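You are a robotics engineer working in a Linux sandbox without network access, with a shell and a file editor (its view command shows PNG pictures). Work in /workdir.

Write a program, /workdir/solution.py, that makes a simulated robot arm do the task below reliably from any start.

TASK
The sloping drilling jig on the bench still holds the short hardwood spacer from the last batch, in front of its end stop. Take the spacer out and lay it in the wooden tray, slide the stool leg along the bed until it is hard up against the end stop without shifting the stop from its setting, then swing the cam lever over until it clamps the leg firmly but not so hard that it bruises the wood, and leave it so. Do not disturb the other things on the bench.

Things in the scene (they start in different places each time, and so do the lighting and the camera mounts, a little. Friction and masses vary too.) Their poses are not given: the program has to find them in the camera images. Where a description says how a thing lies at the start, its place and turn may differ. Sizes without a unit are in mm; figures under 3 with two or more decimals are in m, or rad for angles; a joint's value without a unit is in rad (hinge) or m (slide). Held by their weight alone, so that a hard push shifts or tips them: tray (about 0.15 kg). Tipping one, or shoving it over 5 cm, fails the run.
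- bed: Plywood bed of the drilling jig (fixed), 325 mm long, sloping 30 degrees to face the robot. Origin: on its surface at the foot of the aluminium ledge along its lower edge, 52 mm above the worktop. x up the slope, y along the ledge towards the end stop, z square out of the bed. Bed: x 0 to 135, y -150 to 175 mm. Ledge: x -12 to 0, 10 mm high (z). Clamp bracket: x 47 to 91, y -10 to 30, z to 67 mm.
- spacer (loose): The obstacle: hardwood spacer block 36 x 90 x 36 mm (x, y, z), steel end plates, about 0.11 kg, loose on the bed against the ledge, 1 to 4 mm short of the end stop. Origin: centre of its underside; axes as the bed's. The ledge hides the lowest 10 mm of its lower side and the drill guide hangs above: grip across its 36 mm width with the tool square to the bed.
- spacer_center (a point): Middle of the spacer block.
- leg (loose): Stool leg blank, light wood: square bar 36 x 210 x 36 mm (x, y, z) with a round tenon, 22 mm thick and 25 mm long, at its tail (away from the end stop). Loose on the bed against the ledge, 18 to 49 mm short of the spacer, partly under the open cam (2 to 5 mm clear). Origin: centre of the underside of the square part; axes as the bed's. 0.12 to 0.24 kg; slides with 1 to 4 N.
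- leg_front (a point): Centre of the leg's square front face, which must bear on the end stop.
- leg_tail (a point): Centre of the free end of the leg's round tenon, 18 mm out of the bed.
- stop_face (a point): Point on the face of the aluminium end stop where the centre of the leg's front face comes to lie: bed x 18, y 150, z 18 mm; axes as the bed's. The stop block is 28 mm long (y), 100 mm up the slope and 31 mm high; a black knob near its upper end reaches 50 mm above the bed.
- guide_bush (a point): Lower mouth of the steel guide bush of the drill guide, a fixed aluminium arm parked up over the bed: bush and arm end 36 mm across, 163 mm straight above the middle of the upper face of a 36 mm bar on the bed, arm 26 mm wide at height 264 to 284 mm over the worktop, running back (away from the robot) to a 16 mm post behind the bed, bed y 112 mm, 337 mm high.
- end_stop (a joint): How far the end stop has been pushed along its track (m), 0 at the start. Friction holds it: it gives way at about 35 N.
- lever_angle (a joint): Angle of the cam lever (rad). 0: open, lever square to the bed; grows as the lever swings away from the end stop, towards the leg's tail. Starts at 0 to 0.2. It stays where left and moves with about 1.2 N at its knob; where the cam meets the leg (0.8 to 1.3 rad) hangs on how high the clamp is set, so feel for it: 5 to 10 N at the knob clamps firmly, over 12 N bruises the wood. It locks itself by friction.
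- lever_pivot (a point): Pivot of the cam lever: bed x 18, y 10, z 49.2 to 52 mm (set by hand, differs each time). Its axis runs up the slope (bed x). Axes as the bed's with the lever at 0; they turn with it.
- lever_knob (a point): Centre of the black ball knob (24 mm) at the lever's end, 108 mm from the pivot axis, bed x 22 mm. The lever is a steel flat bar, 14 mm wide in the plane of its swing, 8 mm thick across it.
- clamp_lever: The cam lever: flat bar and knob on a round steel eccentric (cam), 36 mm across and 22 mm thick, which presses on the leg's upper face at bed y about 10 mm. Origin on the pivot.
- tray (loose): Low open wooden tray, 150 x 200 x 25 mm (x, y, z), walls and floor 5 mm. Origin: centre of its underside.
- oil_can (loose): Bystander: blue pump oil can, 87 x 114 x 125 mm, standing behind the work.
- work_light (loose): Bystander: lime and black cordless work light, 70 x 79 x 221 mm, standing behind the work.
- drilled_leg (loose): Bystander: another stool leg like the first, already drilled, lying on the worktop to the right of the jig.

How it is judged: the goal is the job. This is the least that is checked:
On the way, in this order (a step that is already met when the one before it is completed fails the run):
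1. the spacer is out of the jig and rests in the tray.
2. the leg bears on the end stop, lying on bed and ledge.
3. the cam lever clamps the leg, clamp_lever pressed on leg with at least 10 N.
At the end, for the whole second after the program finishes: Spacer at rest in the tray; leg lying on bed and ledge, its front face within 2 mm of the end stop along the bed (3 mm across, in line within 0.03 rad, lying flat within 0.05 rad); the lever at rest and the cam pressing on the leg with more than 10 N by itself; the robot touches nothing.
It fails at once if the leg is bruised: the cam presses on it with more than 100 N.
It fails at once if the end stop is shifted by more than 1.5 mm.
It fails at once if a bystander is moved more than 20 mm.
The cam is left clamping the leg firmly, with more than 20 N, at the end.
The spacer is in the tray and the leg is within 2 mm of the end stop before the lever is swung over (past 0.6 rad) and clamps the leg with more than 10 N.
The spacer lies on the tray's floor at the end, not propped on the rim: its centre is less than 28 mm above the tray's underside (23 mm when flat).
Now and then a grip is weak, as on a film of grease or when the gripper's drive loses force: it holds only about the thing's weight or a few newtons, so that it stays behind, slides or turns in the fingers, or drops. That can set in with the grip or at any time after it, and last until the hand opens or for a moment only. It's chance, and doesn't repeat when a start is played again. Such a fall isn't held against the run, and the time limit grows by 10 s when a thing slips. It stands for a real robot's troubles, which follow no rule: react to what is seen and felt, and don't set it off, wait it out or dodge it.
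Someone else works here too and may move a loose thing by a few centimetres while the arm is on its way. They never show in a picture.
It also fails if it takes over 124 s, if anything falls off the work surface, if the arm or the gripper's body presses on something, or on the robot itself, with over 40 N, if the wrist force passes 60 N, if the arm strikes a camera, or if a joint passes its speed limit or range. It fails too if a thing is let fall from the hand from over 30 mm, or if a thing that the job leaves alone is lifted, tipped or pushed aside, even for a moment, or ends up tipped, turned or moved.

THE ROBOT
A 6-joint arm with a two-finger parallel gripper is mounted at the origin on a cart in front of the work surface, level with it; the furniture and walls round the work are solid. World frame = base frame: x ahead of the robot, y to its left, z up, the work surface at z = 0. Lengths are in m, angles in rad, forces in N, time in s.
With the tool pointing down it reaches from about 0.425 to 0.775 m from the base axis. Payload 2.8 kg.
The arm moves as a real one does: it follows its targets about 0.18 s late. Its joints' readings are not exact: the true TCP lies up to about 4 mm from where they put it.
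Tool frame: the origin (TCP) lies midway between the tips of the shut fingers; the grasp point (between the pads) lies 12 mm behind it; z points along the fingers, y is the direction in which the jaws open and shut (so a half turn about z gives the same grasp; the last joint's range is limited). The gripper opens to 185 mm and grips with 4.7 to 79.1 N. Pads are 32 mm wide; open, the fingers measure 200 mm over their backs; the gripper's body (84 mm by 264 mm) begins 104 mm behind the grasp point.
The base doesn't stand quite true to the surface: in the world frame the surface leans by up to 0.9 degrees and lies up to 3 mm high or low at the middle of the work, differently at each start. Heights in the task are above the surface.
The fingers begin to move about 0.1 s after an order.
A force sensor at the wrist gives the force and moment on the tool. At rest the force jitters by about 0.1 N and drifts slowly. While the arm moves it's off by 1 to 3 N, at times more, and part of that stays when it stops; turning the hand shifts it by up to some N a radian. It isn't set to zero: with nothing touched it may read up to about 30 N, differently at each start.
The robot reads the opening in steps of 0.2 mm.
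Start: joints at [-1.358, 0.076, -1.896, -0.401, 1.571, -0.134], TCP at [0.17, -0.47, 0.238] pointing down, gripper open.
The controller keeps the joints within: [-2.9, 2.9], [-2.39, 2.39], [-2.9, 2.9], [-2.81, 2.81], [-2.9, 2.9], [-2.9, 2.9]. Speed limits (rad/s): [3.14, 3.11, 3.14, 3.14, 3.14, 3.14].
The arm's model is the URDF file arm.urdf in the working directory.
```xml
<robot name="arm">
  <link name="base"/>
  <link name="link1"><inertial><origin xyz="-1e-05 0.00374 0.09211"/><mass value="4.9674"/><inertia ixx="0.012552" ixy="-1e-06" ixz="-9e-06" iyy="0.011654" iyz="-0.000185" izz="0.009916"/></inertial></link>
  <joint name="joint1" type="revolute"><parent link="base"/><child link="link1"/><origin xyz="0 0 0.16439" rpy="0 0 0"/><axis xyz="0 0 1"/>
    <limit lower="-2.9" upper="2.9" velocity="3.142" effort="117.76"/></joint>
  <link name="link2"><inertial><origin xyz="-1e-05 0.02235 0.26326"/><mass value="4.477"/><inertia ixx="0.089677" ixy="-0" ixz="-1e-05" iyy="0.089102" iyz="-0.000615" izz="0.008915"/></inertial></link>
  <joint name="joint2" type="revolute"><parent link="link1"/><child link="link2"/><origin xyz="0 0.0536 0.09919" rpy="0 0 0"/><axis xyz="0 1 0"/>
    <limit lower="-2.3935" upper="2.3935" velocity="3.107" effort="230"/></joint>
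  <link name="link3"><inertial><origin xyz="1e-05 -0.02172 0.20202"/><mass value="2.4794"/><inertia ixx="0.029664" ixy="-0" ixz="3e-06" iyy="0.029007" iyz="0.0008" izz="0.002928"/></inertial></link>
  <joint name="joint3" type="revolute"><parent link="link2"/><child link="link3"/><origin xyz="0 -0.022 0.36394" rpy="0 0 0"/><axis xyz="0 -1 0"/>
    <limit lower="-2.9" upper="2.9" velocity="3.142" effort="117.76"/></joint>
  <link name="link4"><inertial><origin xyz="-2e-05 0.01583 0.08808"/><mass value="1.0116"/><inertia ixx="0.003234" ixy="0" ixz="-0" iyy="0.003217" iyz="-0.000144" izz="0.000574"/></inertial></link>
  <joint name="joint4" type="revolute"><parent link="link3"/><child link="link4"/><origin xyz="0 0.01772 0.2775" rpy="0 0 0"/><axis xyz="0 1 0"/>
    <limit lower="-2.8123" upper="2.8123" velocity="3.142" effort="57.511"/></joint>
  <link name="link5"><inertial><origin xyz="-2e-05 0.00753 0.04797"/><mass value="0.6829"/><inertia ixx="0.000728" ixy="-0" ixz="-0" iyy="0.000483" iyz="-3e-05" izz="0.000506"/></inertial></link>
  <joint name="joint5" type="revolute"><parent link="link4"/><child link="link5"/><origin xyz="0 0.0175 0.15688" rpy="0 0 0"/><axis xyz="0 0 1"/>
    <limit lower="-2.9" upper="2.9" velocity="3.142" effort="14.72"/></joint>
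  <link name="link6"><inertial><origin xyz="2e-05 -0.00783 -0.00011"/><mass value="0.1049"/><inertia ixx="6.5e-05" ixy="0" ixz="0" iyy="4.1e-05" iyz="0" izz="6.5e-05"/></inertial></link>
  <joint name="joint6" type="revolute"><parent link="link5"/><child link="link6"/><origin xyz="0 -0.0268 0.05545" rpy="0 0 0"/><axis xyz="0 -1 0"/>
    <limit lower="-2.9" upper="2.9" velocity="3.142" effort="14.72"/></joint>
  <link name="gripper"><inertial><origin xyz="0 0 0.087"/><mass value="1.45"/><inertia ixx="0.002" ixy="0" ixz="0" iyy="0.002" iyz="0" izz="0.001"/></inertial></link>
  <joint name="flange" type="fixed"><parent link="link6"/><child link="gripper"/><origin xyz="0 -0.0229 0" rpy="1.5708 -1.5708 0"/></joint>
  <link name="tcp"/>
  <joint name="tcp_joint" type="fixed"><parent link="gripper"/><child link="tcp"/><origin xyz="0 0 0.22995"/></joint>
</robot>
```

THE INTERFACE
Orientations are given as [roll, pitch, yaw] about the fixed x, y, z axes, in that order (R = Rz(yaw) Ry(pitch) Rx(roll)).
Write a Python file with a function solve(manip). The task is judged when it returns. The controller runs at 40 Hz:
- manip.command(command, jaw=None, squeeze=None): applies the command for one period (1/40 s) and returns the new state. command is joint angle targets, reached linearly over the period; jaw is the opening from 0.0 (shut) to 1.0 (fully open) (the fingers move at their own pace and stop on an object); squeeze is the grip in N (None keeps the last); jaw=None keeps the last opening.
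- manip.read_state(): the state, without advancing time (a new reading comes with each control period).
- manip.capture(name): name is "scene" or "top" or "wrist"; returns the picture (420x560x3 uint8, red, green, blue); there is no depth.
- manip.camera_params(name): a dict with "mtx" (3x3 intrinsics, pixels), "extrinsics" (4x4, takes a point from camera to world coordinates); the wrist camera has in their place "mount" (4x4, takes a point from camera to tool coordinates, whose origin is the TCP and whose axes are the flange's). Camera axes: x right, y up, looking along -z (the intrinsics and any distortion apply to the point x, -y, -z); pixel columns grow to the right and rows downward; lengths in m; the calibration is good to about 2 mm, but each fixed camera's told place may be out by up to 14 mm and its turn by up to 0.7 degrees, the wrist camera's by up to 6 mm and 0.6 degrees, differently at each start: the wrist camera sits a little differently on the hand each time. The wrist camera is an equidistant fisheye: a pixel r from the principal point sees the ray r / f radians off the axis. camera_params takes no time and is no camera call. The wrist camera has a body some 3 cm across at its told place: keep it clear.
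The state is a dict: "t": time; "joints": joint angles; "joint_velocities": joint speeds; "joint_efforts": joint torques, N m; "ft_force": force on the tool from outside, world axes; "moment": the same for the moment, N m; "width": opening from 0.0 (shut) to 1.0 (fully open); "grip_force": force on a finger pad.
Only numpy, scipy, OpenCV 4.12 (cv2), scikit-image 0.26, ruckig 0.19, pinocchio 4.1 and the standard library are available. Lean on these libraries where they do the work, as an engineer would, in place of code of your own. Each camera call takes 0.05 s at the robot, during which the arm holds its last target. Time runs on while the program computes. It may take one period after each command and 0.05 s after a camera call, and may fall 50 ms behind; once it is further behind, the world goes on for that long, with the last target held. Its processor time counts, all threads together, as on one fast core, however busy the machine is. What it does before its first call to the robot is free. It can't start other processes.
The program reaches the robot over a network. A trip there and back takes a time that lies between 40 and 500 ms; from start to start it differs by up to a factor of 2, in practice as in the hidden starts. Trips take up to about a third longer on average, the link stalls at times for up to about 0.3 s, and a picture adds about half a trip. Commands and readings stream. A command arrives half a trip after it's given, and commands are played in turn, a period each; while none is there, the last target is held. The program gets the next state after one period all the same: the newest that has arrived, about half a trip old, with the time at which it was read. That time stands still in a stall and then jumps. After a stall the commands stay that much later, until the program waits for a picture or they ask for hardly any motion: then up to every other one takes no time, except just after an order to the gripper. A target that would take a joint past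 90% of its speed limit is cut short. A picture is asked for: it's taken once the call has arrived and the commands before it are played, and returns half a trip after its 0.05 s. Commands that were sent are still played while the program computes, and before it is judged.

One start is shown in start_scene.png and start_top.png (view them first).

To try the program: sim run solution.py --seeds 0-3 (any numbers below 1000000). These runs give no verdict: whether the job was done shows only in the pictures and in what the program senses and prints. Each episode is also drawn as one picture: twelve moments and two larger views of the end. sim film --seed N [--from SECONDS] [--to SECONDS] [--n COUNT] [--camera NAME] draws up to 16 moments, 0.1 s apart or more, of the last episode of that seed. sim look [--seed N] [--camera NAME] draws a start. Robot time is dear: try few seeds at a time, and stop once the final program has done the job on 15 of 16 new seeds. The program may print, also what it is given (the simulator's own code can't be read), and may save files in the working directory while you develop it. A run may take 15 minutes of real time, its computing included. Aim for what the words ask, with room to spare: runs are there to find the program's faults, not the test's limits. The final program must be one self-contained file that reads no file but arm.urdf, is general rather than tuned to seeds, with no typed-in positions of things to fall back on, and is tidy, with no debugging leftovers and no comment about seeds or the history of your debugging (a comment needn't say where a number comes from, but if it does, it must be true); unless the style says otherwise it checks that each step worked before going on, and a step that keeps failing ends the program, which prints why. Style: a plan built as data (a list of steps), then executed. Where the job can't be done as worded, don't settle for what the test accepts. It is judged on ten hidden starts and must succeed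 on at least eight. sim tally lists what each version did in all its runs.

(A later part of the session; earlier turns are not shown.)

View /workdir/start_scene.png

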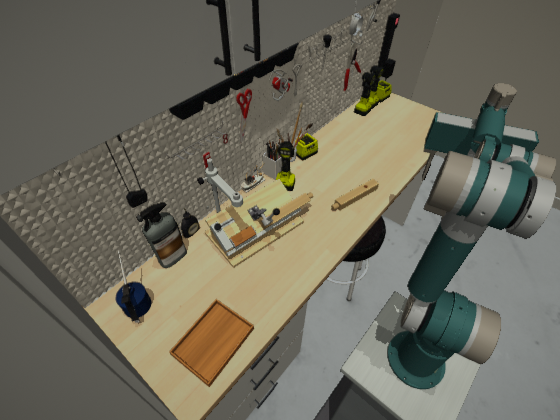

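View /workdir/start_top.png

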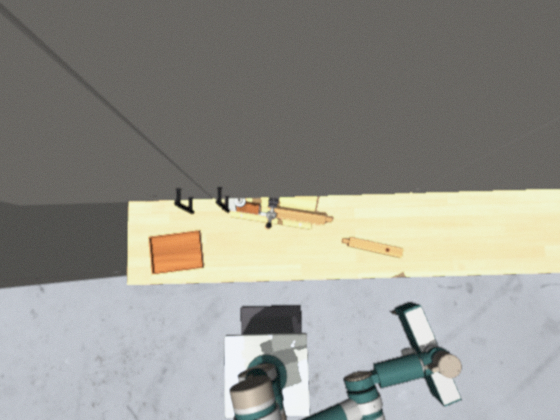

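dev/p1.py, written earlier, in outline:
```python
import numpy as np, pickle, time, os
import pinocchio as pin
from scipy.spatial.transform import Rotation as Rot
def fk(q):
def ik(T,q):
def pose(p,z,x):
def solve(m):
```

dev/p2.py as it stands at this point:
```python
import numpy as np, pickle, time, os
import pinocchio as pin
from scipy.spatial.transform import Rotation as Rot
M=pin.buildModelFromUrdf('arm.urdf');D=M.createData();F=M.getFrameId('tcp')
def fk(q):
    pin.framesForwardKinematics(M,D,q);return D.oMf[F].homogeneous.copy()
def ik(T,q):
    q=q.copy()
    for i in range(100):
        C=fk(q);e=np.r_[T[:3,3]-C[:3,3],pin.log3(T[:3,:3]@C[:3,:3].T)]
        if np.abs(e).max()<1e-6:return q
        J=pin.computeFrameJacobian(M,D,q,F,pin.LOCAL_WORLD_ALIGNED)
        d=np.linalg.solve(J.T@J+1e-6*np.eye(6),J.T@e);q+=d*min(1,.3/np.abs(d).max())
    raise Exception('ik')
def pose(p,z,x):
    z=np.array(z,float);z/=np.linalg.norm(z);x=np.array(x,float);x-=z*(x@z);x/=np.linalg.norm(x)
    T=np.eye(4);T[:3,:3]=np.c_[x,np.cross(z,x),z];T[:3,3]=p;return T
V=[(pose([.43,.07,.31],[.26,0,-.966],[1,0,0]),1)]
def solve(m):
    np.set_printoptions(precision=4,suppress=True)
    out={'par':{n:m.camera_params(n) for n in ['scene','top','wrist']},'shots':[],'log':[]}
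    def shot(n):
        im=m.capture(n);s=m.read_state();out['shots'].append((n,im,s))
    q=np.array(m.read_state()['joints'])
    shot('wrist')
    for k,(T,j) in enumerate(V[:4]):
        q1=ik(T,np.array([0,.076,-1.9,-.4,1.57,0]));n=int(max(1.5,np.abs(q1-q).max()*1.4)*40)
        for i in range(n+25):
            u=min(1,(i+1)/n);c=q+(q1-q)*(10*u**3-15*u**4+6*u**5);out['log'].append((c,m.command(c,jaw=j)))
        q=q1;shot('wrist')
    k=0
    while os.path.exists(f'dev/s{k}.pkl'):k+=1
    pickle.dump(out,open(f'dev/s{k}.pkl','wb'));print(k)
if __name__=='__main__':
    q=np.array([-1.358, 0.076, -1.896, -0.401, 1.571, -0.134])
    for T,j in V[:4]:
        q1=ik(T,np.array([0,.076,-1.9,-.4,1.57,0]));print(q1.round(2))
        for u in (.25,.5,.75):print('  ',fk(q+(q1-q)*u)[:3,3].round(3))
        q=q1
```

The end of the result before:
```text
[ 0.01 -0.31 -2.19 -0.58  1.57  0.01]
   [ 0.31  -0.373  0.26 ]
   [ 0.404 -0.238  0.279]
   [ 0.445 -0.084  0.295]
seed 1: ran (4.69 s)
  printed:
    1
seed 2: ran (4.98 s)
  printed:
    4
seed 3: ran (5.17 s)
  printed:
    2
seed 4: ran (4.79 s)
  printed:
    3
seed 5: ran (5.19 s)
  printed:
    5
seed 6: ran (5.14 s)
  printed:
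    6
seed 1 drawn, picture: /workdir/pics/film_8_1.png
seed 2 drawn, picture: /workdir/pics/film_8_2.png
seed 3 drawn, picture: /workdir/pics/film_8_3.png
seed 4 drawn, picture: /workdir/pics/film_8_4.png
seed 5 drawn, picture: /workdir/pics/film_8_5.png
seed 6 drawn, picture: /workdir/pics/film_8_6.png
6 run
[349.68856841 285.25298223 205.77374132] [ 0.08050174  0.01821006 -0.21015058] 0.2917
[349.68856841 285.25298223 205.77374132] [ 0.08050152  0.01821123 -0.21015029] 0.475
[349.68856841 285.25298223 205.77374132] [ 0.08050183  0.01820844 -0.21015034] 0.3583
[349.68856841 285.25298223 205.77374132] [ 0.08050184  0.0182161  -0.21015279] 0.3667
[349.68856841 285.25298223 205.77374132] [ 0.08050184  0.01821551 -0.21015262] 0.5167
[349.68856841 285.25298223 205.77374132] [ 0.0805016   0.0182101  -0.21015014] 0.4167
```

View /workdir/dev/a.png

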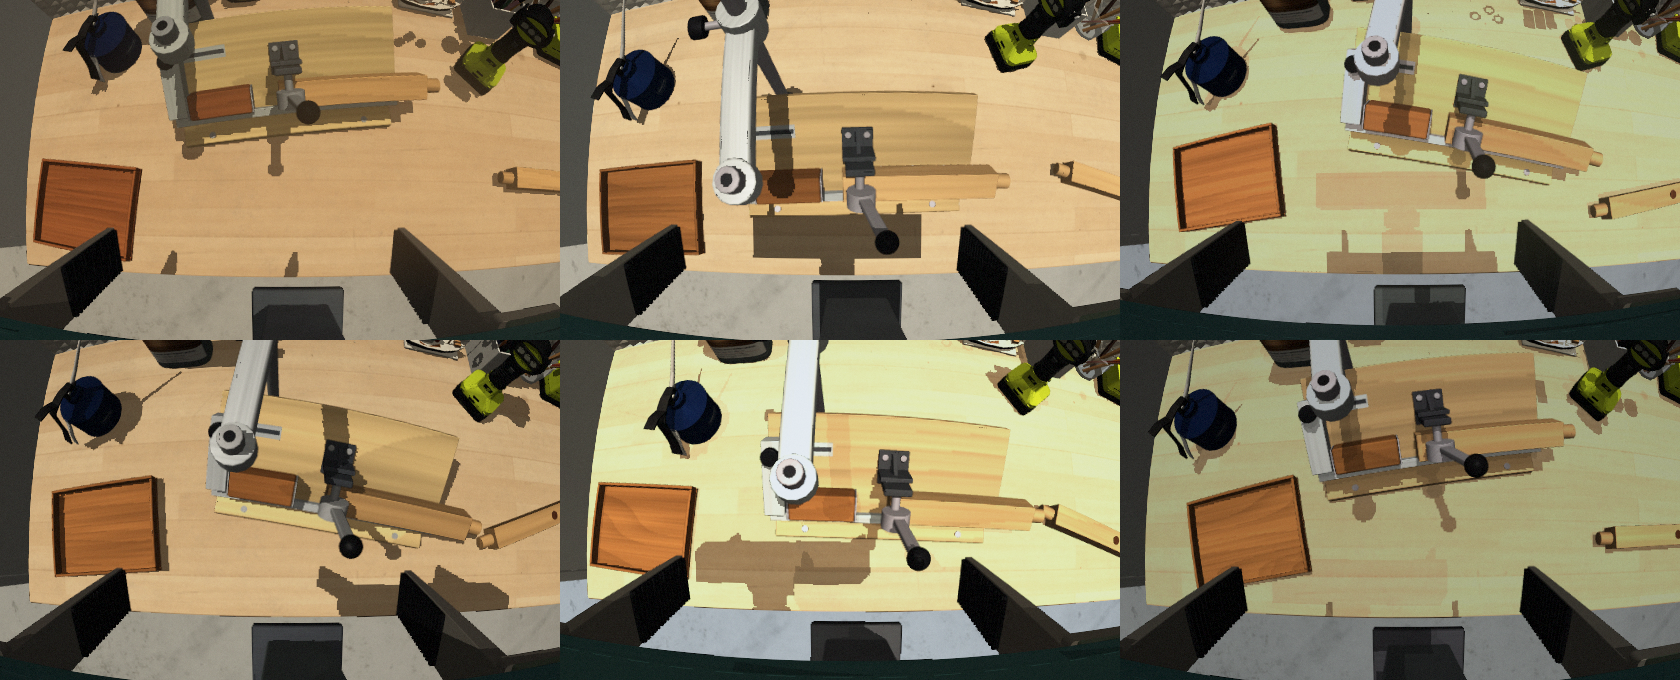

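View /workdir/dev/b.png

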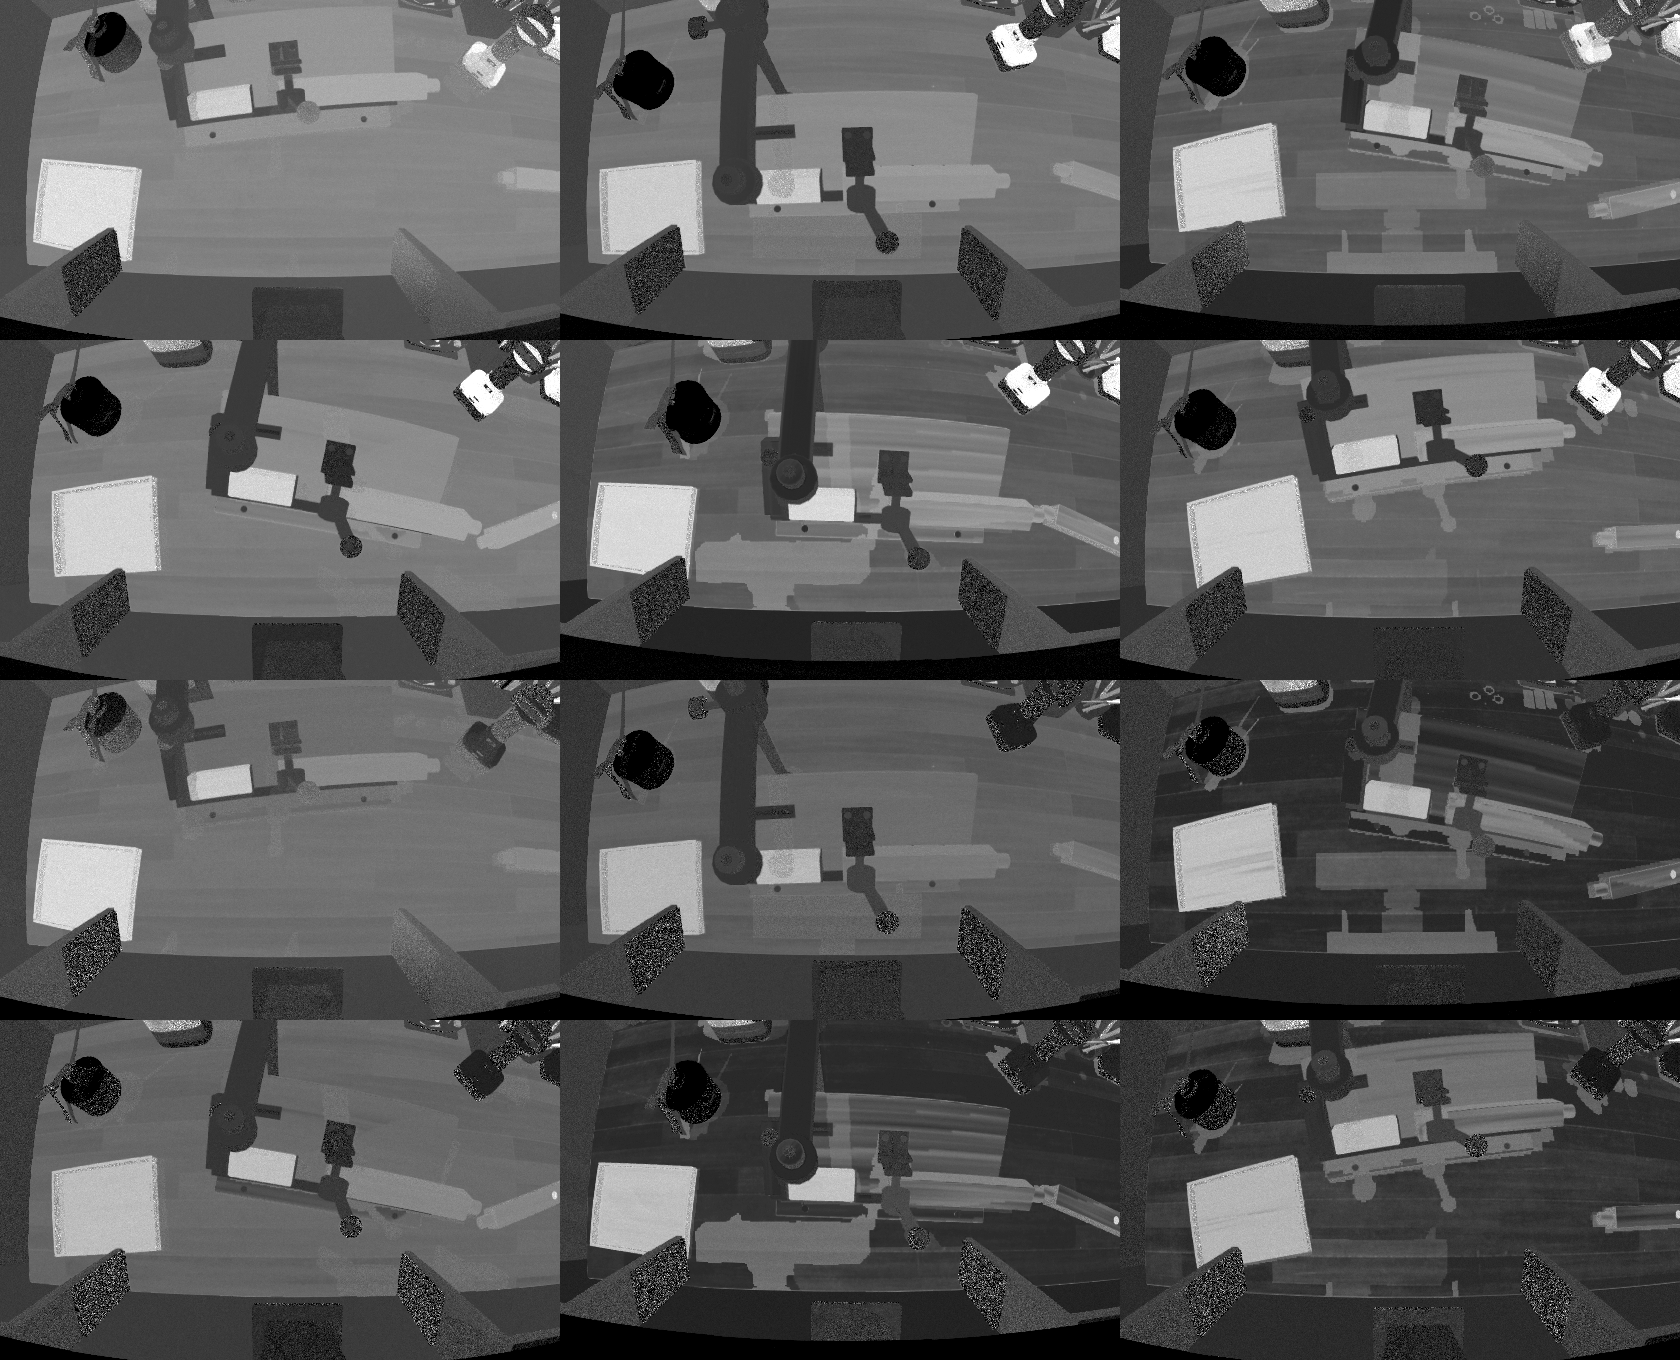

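```bash
cd /workdir; cat > dev/part1.py <<'E'
"""Load a stool leg into the drilling jig: spacer out, leg to the end stop, cam clamped.

The things are found by fitting a box model of them to wrist pictures, the contacts are made by
feel, and the job itself is the list PLAN at the end of the file. Units are m, rad, N and s.
"""
from collections import deque, namedtuple
from itertools import product

import cv2
import numpy as np
import pinocchio as pin
import ruckig
from scipy.optimize import differential_evolution, least_squares
from scipy.stats import qmc

MM = 1e-3
PERIOD = 1 / 40
X, Y, Z = np.eye(3)


class Fault(Exception):
    """A step did not work; the message says why."""


def require(condition, complaint):
    if not condition:
        raise Fault(complaint)


# ---------------------------------------------------------------------------------------------
# Poses (4 x 4 matrices)

def shift(x=0.0, y=0.0, z=0.0):
    pose = np.eye(4)
    pose[:3, 3] = x, y, z
    return pose


def turn(rotation_vector):
    pose = np.eye(4)
    pose[:3, :3] = pin.exp3(np.asarray(rotation_vector, float))
    return pose


def inverse(pose):
    return np.linalg.inv(pose)


def apply(pose, points):
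    return points @ pose[:3, :3].T + pose[:3, 3]


def difference(start, end):
    """The translation and the rotation vector from one pose to another."""
    return end[:3, 3] - start[:3, 3], pin.log3(start[:3, :3].T @ end[:3, :3])


def between(start, end, share):
    offset, rotation = difference(start, end)
    return shift(*share * offset) @ start @ turn(share * rotation)


def offsets(rows):
    """Poses from rows of (x, y, z, turn about x, turn about y, turn about z), as Rz Rx Ry."""
    poses = np.tile(np.eye(4), (len(rows), 1, 1))
    poses[:, :3, 3] = rows[:, :3]
    poses[:, :3, :3] = Rotation.from_euler("ZXY", rows[:, [5, 3, 4]]).as_matrix()
    return poses


def unit(vectors):
    return vectors / np.maximum(np.linalg.norm(vectors, axis=-1, keepdims=True), 1e-12)


# ---------------------------------------------------------------------------------------------
# Shapes of the things

# How warm a material's colour is, from grey metal (0) to hardwood (1). BLACK parts are told by
# their darkness instead. UNKNOWN boxes only enclose a shape: they hide what lies behind them.
METAL, BENCH, PALE, HARDWOOD, BLACK, UNKNOWN = 0.0, 0.42, 0.62, 1.0, -1.0, np.nan

Box = namedtuple("Box", "frame low high tone")


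def box(frame, xs, ys, zs, tone=UNKNOWN):
    """A box from its extents in mm along the axes of a frame."""
    low, high = np.sort([xs, ys, zs]).T * MM
    return Box(frame, low, high, tone)


BED_SLOPE = np.radians(30)
BED_HEIGHT = 52 * MM
BAR = 36 * MM                  # width and height of the leg and of the spacer
LEG_LENGTH = 235 * MM          # with its tenon
STOP_Y = 150 * MM
PIVOT = np.array([22, 10, 50.6]) * MM   # on the lever's axis, in the plane of the knob
LEVER_LENGTH = 108 * MM
KNOB_RADIUS = 12 * MM
TRAY_FLOOR = 5 * MM
TRAY_INSIDE = np.array([70, 95]) * MM   # half sizes
FULL_OPENING = 185 * MM
FINGER_HALF_WIDTH = 16 * MM
FINGERTIP_THICKNESS = 7 * MM

JIG = [
    box("bed", (0, 135), (-150, 175), (-12, 0), BENCH),
    box("bed", (-12, 0), (-150, 175), (-12, 10), METAL),       # ledge
    box("bed", (2, 102), (150, 178), (0, 31), METAL),          # end stop
    box("bed", (77, 95), (90, 175), (-1, 0.5), METAL),         # its track
    box("bed", (47, 91), (-10, 30), (0, 6), METAL),            # foot of the clamp bracket
    box("bed", (72, 100), (150, 178), (31, 51)),               # knob of the end stop
    box("bed", (45, 66), (-11, 31), (6, 68)),                  # upright of the clamp bracket
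    box("bed", (29, 47), (2, 18), (42, 59)),                   # shaft of the cam
    box("stand", (-38, 170), (-152, 177), (0, 10), BENCH),     # base plate
    box("stand", (-22, 17), (93, 131), (254, 300)),            # guide bush
    box("stand", (0, 190), (97, 127), (262, 286)),             # guide arm
    box("stand", (135, 190), (94, 130), (0, 337)),             # guide post
    box("lever", (-17, 9), (-19, 19), (-12, 26)),              # cam
    box("lever", (-6, 6), (-9, 9), (0, 98)),                   # flat bar
]
LEG = [
    box("leg", (-18, 18), (-210, 0), (-18, 18), PALE),
    box("leg", (-10, 10), (-235, -210), (-10, 10), PALE),      # tenon
]
SPACER = [
    box("spacer", (-18, 18), (-42.5, 42.5), (-18, 18), HARDWOOD),
    *(box("spacer", (-18, 18), (42.5 * s, 45 * s), (-18, 18), METAL) for s in (-1, 1)),
]
TRAY = [
    box("tray", (-75, 75), (-100, 100), (0, 5), HARDWOOD),
    *(box("tray", (70 * s, 75 * s), (-100, 100), (0, 25), HARDWOOD) for s in (-1, 1)),
    *(box("tray", (-75, 75), (95 * s, 100 * s), (0, 25), HARDWOOD) for s in (-1, 1)),
]
FINGERS = (("left", -1), ("right", 1))
HAND = [
    *(box(name, (-15, 15), (0, 3 * s), (-62, 0), BLACK) for name, s in FINGERS),     # pads
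    *(box(name, (-12, 20), (s, 18 * s), (-116, -2)) for name, s in FINGERS),
    *(box(name, (-22, 22), (0, 50 * s), (-140, -100)) for name, s in FINGERS),       # slides
    box("tool", (-31, 31), (-140, 140), (-205, -135)),                               # body
]


def edge_points(part, spacing):
    """Points along the twelve edges of a box, and the edge's direction at each."""
    points, directions = [], []
    for axis in range(3):
        count = max(1, round((part.high[axis] - part.low[axis]) / spacing))
        shares = [(np.arange(count) + 0.5) / count if k == axis else (0, 1) for k in range(3)]
        points.append(part.low + np.array(list(product(*shares))) * (part.high - part.low))
        directions.append(np.tile(np.eye(3)[axis], (4 * count, 1)))
    return np.vstack(points), np.vstack(directions)


def face_points(part, spacing):
    """Points over the six faces of a box, and the outward normal times the area of each."""
    size = part.high - part.low
    counts = np.maximum(1, np.round(size / spacing)).astype(int)
    points, normals = [], []
    for axis, side in product(range(3), (0, 1)):
        shares = [(side,) if k == axis else (np.arange(n) + 0.5) / n for k, n in enumerate(counts)]
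        grid = np.array(list(product(*shares)))
        area = size.prod() / size[axis] / len(grid)
        points.append(part.low + grid * size)
        normals.append(np.tile((2 * side - 1) * area * np.eye(3)[axis], (len(grid), 1)))
    return np.vstack(points), np.vstack(normals)


# ---------------------------------------------------------------------------------------------
# Seeing

class View:
    """A picture of the fisheye wrist camera, with the hand's pose and opening at the time."""

    def __init__(self, image, intrinsics, tool, opening):
        self.tool, self.opening = tool, opening
        self.focal, self.centre = intrinsics[0, 0], intrinsics[:2, 2]
        colours = image.astype(np.float32) + 8
        red, green, blue = cv2.split(np.log(colours))
        self.brightness = colours.mean(axis=2)
        self.warmth = red - blue        # much the same in light and in shadow
        self.brown = cv2.blur(red - green, (3, 3)) > 0.35

    def pixels(self, points):
        """The pixels of points given in camera coordinates."""
        radius = np.hypot(points[..., 0], points[..., 1]) + 1e-12
        scale = self.focal * np.arctan2(radius, -points[..., 2]) / radius
        return self.centre + points[..., :2] * (1, -1) * scale[..., None]

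    def rays(self, pixels):
        """The directions, in camera coordinates, in which pixels look."""
        flat = (pixels - self.centre) * (1, -1) / self.focal
        angle = np.linalg.norm(flat, axis=-1, keepdims=True)
        return np.concatenate([unit(flat) * np.sin(angle), -np.cos(angle)], axis=-1)

    def contains(self, pixels, margin):
        size = np.array(self.warmth.shape[::-1])
        return ((pixels > margin) & (pixels < size - 1 - margin)).all(axis=-1)

    def find_edges(self, pixels, normals, contrast, dark, reach):
        """How far along its normal each expected edge really lies, and whether it is there."""
        steps = np.arange(-reach - 1.5, reach + 1.6, 0.5)
        lines = pixels[:, None] + steps[:, None] * normals[:, None]
        light = sample(self.brightness, lines)
        profile = np.where(dark[:, None], np.sqrt(light) / 8, sample(self.warmth, lines))
        slope = (profile[:, 4:] - profile[:, :-4]) * np.sign(contrast)[:, None]
        steps, rows = steps[2:-2], np.arange(len(pixels))
        best = (slope * np.exp(-0.5 * (steps / reach) ** 2))[:, 1:-1].argmax(axis=1) + 1
        before, peak, after = (slope[rows, best + k] for k in (-1, 0, 1))
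        found = (peak > np.minimum(0.35 * abs(contrast), 0.2)) & (peak >= np.maximum(before, after))
        fraction = (after - before) / np.maximum(2 * (2 * peak - before - after), 1e-6)
        return steps[best] + 0.5 * fraction, found


def sample(image, pixels):
    return cv2.remap(image, pixels.astype(np.float32), None, cv2.INTER_LINEAR)


Edges = namedtuple("Edges", "view frame points pixels normals expected")


class Scene:
    """Where everything is believed to be: a tree of frames, each posed in its parent.

    "stand" lies on the worktop under the bed's origin, "leg" at the centre of the leg's front
    face, "spacer" at the spacer's centre and "lever" on the lever's axis.
    """

    def __init__(self, mount):
        self.parent = {"stand": "world", "bed": "stand", "tray": "stand", "leg": "bed",
                       "spacer": "bed", "lever": "bed", "camera": "tool"}
        self.local = {name: np.eye(4) for name in self.parent}
        self.local.update(camera=np.array(mount), lever=shift(*PIVOT),
                          bed=shift(z=BED_HEIGHT) @ turn(-BED_SLOPE * Y))
        self.grey = 0.0         # the warmth of grey metal in this light

    def pose(self, frame, view=None):
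        """A frame's pose in the world; frames on the hand need a view."""
        if frame == "world":
            return np.eye(4)
        if frame == "tool":
            return view.tool
        if frame in self.parent:
            return self.pose(self.parent[frame], view) @ self.local[frame]
        return view.tool @ shift(y=dict(FINGERS)[frame] * view.opening / 2)

    def put(self, frame, parent, pose):
        self.parent[frame], self.local[frame] = parent, pose

    def in_camera(self, frame, view):
        return inverse(self.pose("camera", view)) @ self.pose(frame, view)

    def balance_colours(self, view):
        require(view.brown.sum() > 1000, "no hardwood is in sight")
        self.grey = np.median(view.warmth[view.brown]) - HARDWOOD_WARMTH

    def misfit(self, view, tone):
        """For each pixel, from 0 to 1, how little it looks like a material."""
        seen = cv2.GaussianBlur((view.warmth - self.grey) / HARDWOOD_WARMTH, (0, 0), 0.7)
        return np.clip((abs(seen - tone) - 0.08) / 0.22, 0, 1).astype(np.float32)

    def trace(self, view, pixels, parts):
        """The distance and the tone of what the model shows at each pixel."""
        rays = view.rays(pixels)
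        distance, tone = np.full(len(rays), np.inf), np.full(len(rays), BENCH)
        cameras = {name: inverse(self.in_camera(name, view)) for name in {p.frame for p in parts}}
        slopes = {name: 1 / (pose[:3, :3] @ rays.T + 1e-12) for name, pose in cameras.items()}
        for part in parts:
            eye, slope = cameras[part.frame][:3, 3], slopes[part.frame]
            low, high = (part.low - eye)[:, None] * slope, (part.high - eye)[:, None] * slope
            enter, leave = np.minimum(low, high).max(axis=0), np.maximum(low, high).min(axis=0)
            hit = (0 < enter) & (enter < leave) & (enter < distance)
            distance[hit], tone[hit] = enter[hit], part.tone
        knob = apply(self.in_camera("lever", view), LEVER_LENGTH * Z)
        along = rays @ knob
        hit = (knob @ knob - along ** 2 < KNOB_RADIUS ** 2) & (0 < along) & (along < distance)
        distance[hit], tone[hit] = along[hit], BLACK
        return distance, tone

    def outline(self, view, frame, parts):
        """Points of a frame's model that may lie on an edge in the picture, with directions."""
        if frame == "lever":
            sight = unit(inverse(self.in_camera(frame, view))[:3, 3] - LEVER_LENGTH * Z)
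            spokes = Rotation.from_rotvec(np.outer(np.linspace(0, 2 * np.pi, 48, False), sight))
            spokes = spokes.apply(unit(np.cross(sight, X)))
            return LEVER_LENGTH * Z + KNOB_RADIUS * spokes, np.cross(sight, spokes)
        own = [edge_points(p, 4 * MM) for p in parts if p.frame == frame and not np.isnan(p.tone)]
        return tuple(np.vstack(column) for column in zip(*own))

    def match_edges(self, view, frame, parts, reach):
        """Find a frame's visible borders between materials, within reach pixels of the model."""
        points, directions = self.outline(view, frame, parts)
        pose = self.in_camera(frame, view)
        pixels = view.pixels(apply(pose, points))
        normals = unit(view.pixels(apply(pose, points + MM * directions)) - pixels)[:, ::-1] * (1, -1)
        sides = np.vstack([pixels + k * normals for k in (-2, -0.4, 0.4, 2)])
        distance, tone = (a.reshape(4, -1) for a in self.trace(view, sides, parts))
        hidden = abs(distance[1:3].min(axis=0) - np.linalg.norm(apply(pose, points), axis=1))
        contrast = tone[2] - tone[1]
        visible = ((hidden < 3 * MM) & (abs(contrast) > 0.1) & view.contains(pixels, reach + 3)
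                   & (tone[0] == tone[1]) & (tone[2] == tone[3]))
        points, pixels, normals = points[visible], pixels[visible], normals[visible]
        if len(points):
            dark = (tone == BLACK).any(axis=0)[visible]
            error, found = view.find_edges(pixels, normals, contrast[visible], dark, reach)
            pixels = pixels + error[:, None] * normals
            points, pixels, normals = points[found], pixels[found], normals[found]
        return Edges(view, frame, points, pixels, normals, visible.sum())

    def edge_errors(self, edges):
        points = apply(self.in_camera(edges.frame, edges.view), edges.points)
        return ((edges.view.pixels(points) - edges.pixels) * edges.normals).sum(axis=1)

    def fit(self, views, frames, doubt, reaches=(6, 3, 2), parts=None):
        """Refine poses until the edges of the given frames agree with the pictures.

        doubt gives, for each frame that may move, how far (three lengths, three angles).
        Returns, for each of frames, the share of its expected edges that is really there.
        """
        parts = parts or EVERYTHING
        start = {name: self.local[name] for name in doubt}
        scale = np.array(list(doubt.values()), float)
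        free = scale > 0

        def residuals(values, matches):
            change = np.zeros_like(scale)
            change[free] = values * scale[free]
            for name, row in zip(doubt, change):
                self.local[name] = start[name] @ shift(*row[:3]) @ turn(row[3:])
            errors = np.concatenate([self.edge_errors(edges) for edges in matches])
            soft = reach / 3
            return np.r_[0.5 * soft * np.arcsinh(errors / soft), values]

        values = np.zeros(free.sum())
        for reach in reaches:
            matches = [self.match_edges(v, f, parts, reach) for v in views for f in frames]
            values = least_squares(residuals, values, args=(matches,), max_nfev=5).x
            residuals(values, matches)
        return {f: sum((abs(self.edge_errors(e)) < 1.5).sum() for e in matches if e.frame == f)
                / max(10, sum(e.expected for e in matches if e.frame == f)) for f in frames}

    def evidence(self, view, others, tones):
        """For each tone, how much better it explains each pixel than the other parts do."""
        height, width = view.warmth.shape
        grid = np.mgrid[1:height:3, 1:width:3][::-1].transpose(1, 2, 0)
        behind = self.trace(view, grid.reshape(-1, 2), others)[1].reshape(grid.shape[:2])
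        behind = cv2.resize(behind, (width, height), interpolation=cv2.INTER_NEAREST)
        unexplained = self.misfit(view, behind)
        return {tone: np.where(behind >= METAL, unexplained - self.misfit(view, tone), 0)
                for tone in tones}

    def search(self, frame, score, spread, tries=1024):
        """Move a frame, within spread (three lengths, three angles), to where score is highest."""
        spread = np.array(spread, float)
        free = spread > 0

        def poses(columns):
            rows = np.zeros((columns.shape[1], 6))
            rows[:, free] = columns.T * spread[free]
            return offsets(rows)

        guesses = 2 * qmc.Sobol(free.sum(), scramble=False).random(tries) - 1
        best = guesses[np.argsort(-score(poses(guesses.T)))[:12 * free.sum()]]
        result = differential_evolution(
            lambda columns: -score(poses(columns)), [(-1, 1)] * free.sum(), init=best, seed=0,
            maxiter=8 * free.sum(), vectorized=True, updating="deferred", polish=False, tol=1e-3)
        self.local[frame] = self.local[frame] @ poses(result.x[:, None])[0]
        return -result.fun

    def cover_score(self, frame, own, evidence, spacing):
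        """A score for search: the evidence, in pixels, that the frame's boxes would cover.

        evidence holds, for each view, a picture for each tone.
        """
        patches = []
        for (view, pictures), part in product(evidence.items(), own):
            to_frame = inverse(self.pose(frame, view)) @ self.pose(part.frame, view)
            points, normals = face_points(part, spacing)
            patches.append((view, self.in_camera(frame, view), pictures[part.tone],
                            apply(to_frame, points), normals @ to_frame[:3, :3].T))

        def score(moves):
            total = 0
            for view, pose, picture, points, normals in patches:
                poses = pose @ moves
                rotations = poses[:, :3, :3].transpose(0, 2, 1)
                places = points @ rotations + poses[:, None, :3, 3]
                facing = np.maximum(0, -np.einsum("ijk,ijk->ij", normals @ rotations, places))
                area = view.focal ** 2 * facing / np.einsum("ijk,ijk->ij", places, places) ** 1.5
                total += (area * sample(picture, view.pixels(places))).sum(axis=1)
            return total

        return score

    def locate(self, views, own, spread, spacing, tries=1024):
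        """Search for one thing where it best explains what the rest of the model does not."""
        frame = own[0].frame
        others = [part for part in EVERYTHING if part.frame != frame]
        evidence = {view: self.evidence(view, others, {p.tone for p in own}) for view in views}
        return self.search(frame, self.cover_score(frame, own, evidence, spacing), spread, tries)
E
sed -i 's/^from scipy.stats import qmc/from scipy.spatial.transform import Rotation\nfrom scipy.stats import qmc/; s/^Box = namedtuple("Box"/HARDWOOD_WARMTH = 1.08         # log(red \/ blue) of hardwood, less that of metal\n\nBox = namedtuple("Box"/' dev/part1.py
python - <<'E'
s=open('/workdir/dev/part1.py').read()
s=s.replace("# body\n]\n","# body\n]\nEVERYTHING = JIG + LEG + SPACER + TRAY + HAND\n").replace("np.nan\n\nHARDWOOD_W","np.nan\nHARDWOOD_W")
open('/workdir/dev/part1.py','w').write(s)
E
cat > dev/viz.py <<'E'
import cv2,numpy as np
def overlay(S,sc,v,im,frames=('bed','leg','spacer','tray','lever','left','right'),z=3,reach=3):
    o=cv2.resize(im[:350,:,::-1],None,fx=z,fy=z,interpolation=cv2.INTER_CUBIC)
    for f in frames:
        e=sc.match_edges(v,f,S.EVERYTHING,reach)
        if not len(e.points):continue
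        px=v.pixels(S.apply(sc.in_camera(f,v),e.points));er=sc.edge_errors(e)
        for p,r in zip(px,er):cv2.circle(o,tuple(((p+.5)*z-.5).round().astype(int).tolist()),1,(0,255,0) if abs(r)<.7 else (0,0,255),-1)
    return o
E
cat > dev/t1.py <<'E'
import sys;sys.path.insert(0,'dev')
import part1 as S,pickle,time,viz
from part1 import *
from p1 import fk
np.set_printoptions(precision=2,suppress=True,linewidth=150)
O=[]
for k in range(7):
    d=pickle.load(open(f'dev/s{k}.pkl','rb'));P=d['par']['wrist']
    n,im,st=d['shots'][1 if k else 5]
    t=time.process_time()
    v=View(im,P['mtx'],fk(st['joints']),st['width']*.185);sc=Scene(P['mount']);sc.balance_colours(v)
    r0=sc.fit([v],['left','right'],{'camera':[4*MM]*3+[.004]*3},(14,6,3),HAND)
    sc.local['stand']=shift(.58,0.05);sc.local['spacer']=shift(.018,.1025,.018)
    own=[p for p in JIG+SPACER if p.tone in (METAL,HARDWOOD)]
    ev={v:sc.evidence(v,HAND,(METAL,HARDWOOD))}
    t1=time.process_time()
    s=sc.search('stand',sc.cover_score('stand',own,ev,.03),[.14,.2,0,0,0,.45],4096)
    t2=time.process_time()
    sc.local['tray']=inverse(sc.pose('stand'))@shift(.55,0.1)
    s2=sc.locate([v],[box('tray',(-75,75),(-100,100),(0,25),HARDWOOD)],[.15,.45,0,0,0,1.6],.03)
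    sc.local['leg']=shift(.018,.025,.018)
    s3=sc.locate([v],LEG,[0,.05,0,0,0,0],.006,64)
    c=sc.local['stand'].copy()
    dark=cv2.blur(-np.log(v.brightness),(15,15));T=sc.in_camera('lever',v)
    sc.search('lever',lambda m:sample(dark,v.pixels((T@m@[0,0,LEVER_LENGTH,1])[None,:,:3]))[0],[0,0,0,.3,0,0],64)
    t3=time.process_time()
    r=sc.fit([v],['bed','spacer','lever','tray','leg'],{'stand':[.01,.01,.003,.008,.008,.05],'spacer':[0,.002,0,0,0,0],'lever':[0,0,.001,.1,0,0],'tray':[.02,.02,0,0,0,.2],'leg':[0,.01,0,0,0,0]},(8,4,2))
    print(k,round(sc.grey,2),np.array([t1-t,t2-t1,t3-t2,time.process_time()-t3]),round(s),round(s2),round(s3),{a:round(float(b),2) for a,b in (r|r0).items()})
    print('   cam',(sc.local['camera']-P['mount'])[:3,3]*1e3,'stand',sc.local['stand'][:3,3]*1e3,np.degrees(pin.log3(sc.local['stand'][:3,:3])),'d',difference(c,sc.local['stand'])[0]*1e3,'tray',sc.pose('tray')[:3,3],'leg',round(sc.local['leg'][1,3]*1e3,1),'sp',round(sc.local['spacer'][1,3]*1e3,1),pin.log3(sc.local['lever'][:3,:3])[0].round(2))
    O.append(viz.overlay(S,sc,v,im,z=2)[:600,:1000])
cv2.imwrite('dev/a.png',np.vstack([np.hstack(O[i:i+2]) for i in (1,3,5)]))
E
OMP_NUM_THREADS=1 python dev/t1.py
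```

View /workdir/dev/a.png

```text
0 -0.08 [0.06 0.1  0.06 0.1 ] 6813 8987 4309 {'bed': 0.82, 'spacer': 0.77, 'lever': 0.84, 'tray': 0.89, 'leg': 0.51, 'left': 0.88, 'right': 0.73}
   cam [ 3.96 -1.53  3.17] stand [580.72   0.84   2.29] [  0.29   0.09 -11.53] d [  0.59 -11.48   2.29] tray [0.52 0.33 0.  ] leg -4.9 sp 102.7 0.05
1 0.05 [0.03 0.09 0.07 0.09] 3636 7490 3126 {'bed': 0.8, 'spacer': 0.87, 'lever': 0.91, 'tray': 0.9, 'leg': 0.75, 'left': 0.85, 'right': 0.92}
   cam [3.19 3.75 2.35] stand [611.86  32.45  -2.96] [-0.33  0.42  6.01] d [-3.07 -0.64 -2.96] tray [ 0.46  0.39 -0.  ] leg 24.1 sp 102.9 0.12
2 -0.07 [0.03 0.08 0.06 0.08] 6130 7270 3669 {'bed': 0.79, 'spacer': 0.63, 'lever': 0.79, 'tray': 0.91, 'leg': 0.63, 'left': 0.85, 'right': 0.85}
   cam [0.47 0.01 4.26] stand [484.89  24.54  -2.9 ] [-0.25 -0.17  1.31] d [ 3.58 -0.77 -2.9 ] tray [ 0.46  0.38 -0.  ] leg 34.0 sp 101.7 0.2
3 -0.05 [0.04 0.09 0.06 0.09] 5735 9141 1806 {'bed': 0.77, 'spacer': 0.79, 'lever': 1.0, 'tray': 0.91, 'leg': 0.57, 'left': 0.92, 'right': 0.92}
   cam [-0.18 -0.23 -2.86] stand [553.18 -37.1   -2.63] [-0.13  0.43 -9.54] d [-5.44 -3.98 -2.63] tray [ 0.5   0.35 -0.  ] leg 48.9 sp 102.1 0.08
4 -0.01 [0.03 0.08 0.07 0.09] 6247 9097 3846 {'bed': 0.68, 'spacer': 0.64, 'lever': 0.91, 'tray': 0.88, 'leg': 0.44, 'left': 0.88, 'right': 0.92}
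   cam [ 4.77 -0.79  0.41] stand [522.14 -15.63  -2.27] [ -0.01   0.1  -10.11] d [-1.4  -5.86 -2.27] tray [ 0.49  0.36 -0.  ] leg -27.9 sp 102.9 0.14
5 0.03 [0.03 0.08 0.07 0.09] 6736 7539 2004 {'bed': 0.78, 'spacer': 0.56, 'lever': 1.0, 'tray': 0.95, 'leg': 0.78, 'left': 0.88, 'right': 0.96}
   cam [-3.45 -1.16 -0.94] stand [501.73 -15.69  -2.22] [ 0.34  0.15 -2.09] d [ 2.33 -3.98 -2.22] tray [0.49 0.4  0.  ] leg 15.8 sp 101.5 0.12
6 -0.06 [0.03 0.07 0.06 0.09] 7652 9554 1948 {'bed': 0.81, 'spacer': 0.75, 'lever': 0.88, 'tray': 0.9, 'leg': 0.8, 'left': 0.92, 'right': 0.92}
   cam [ 1.16 -1.73  5.93] stand [594.67   3.57  -2.01] [0.01 0.46 8.71] d [ 4.27 -3.69 -2.01] tray [ 0.48  0.31 -0.  ] leg 35.8 sp 102.3 0.2
```

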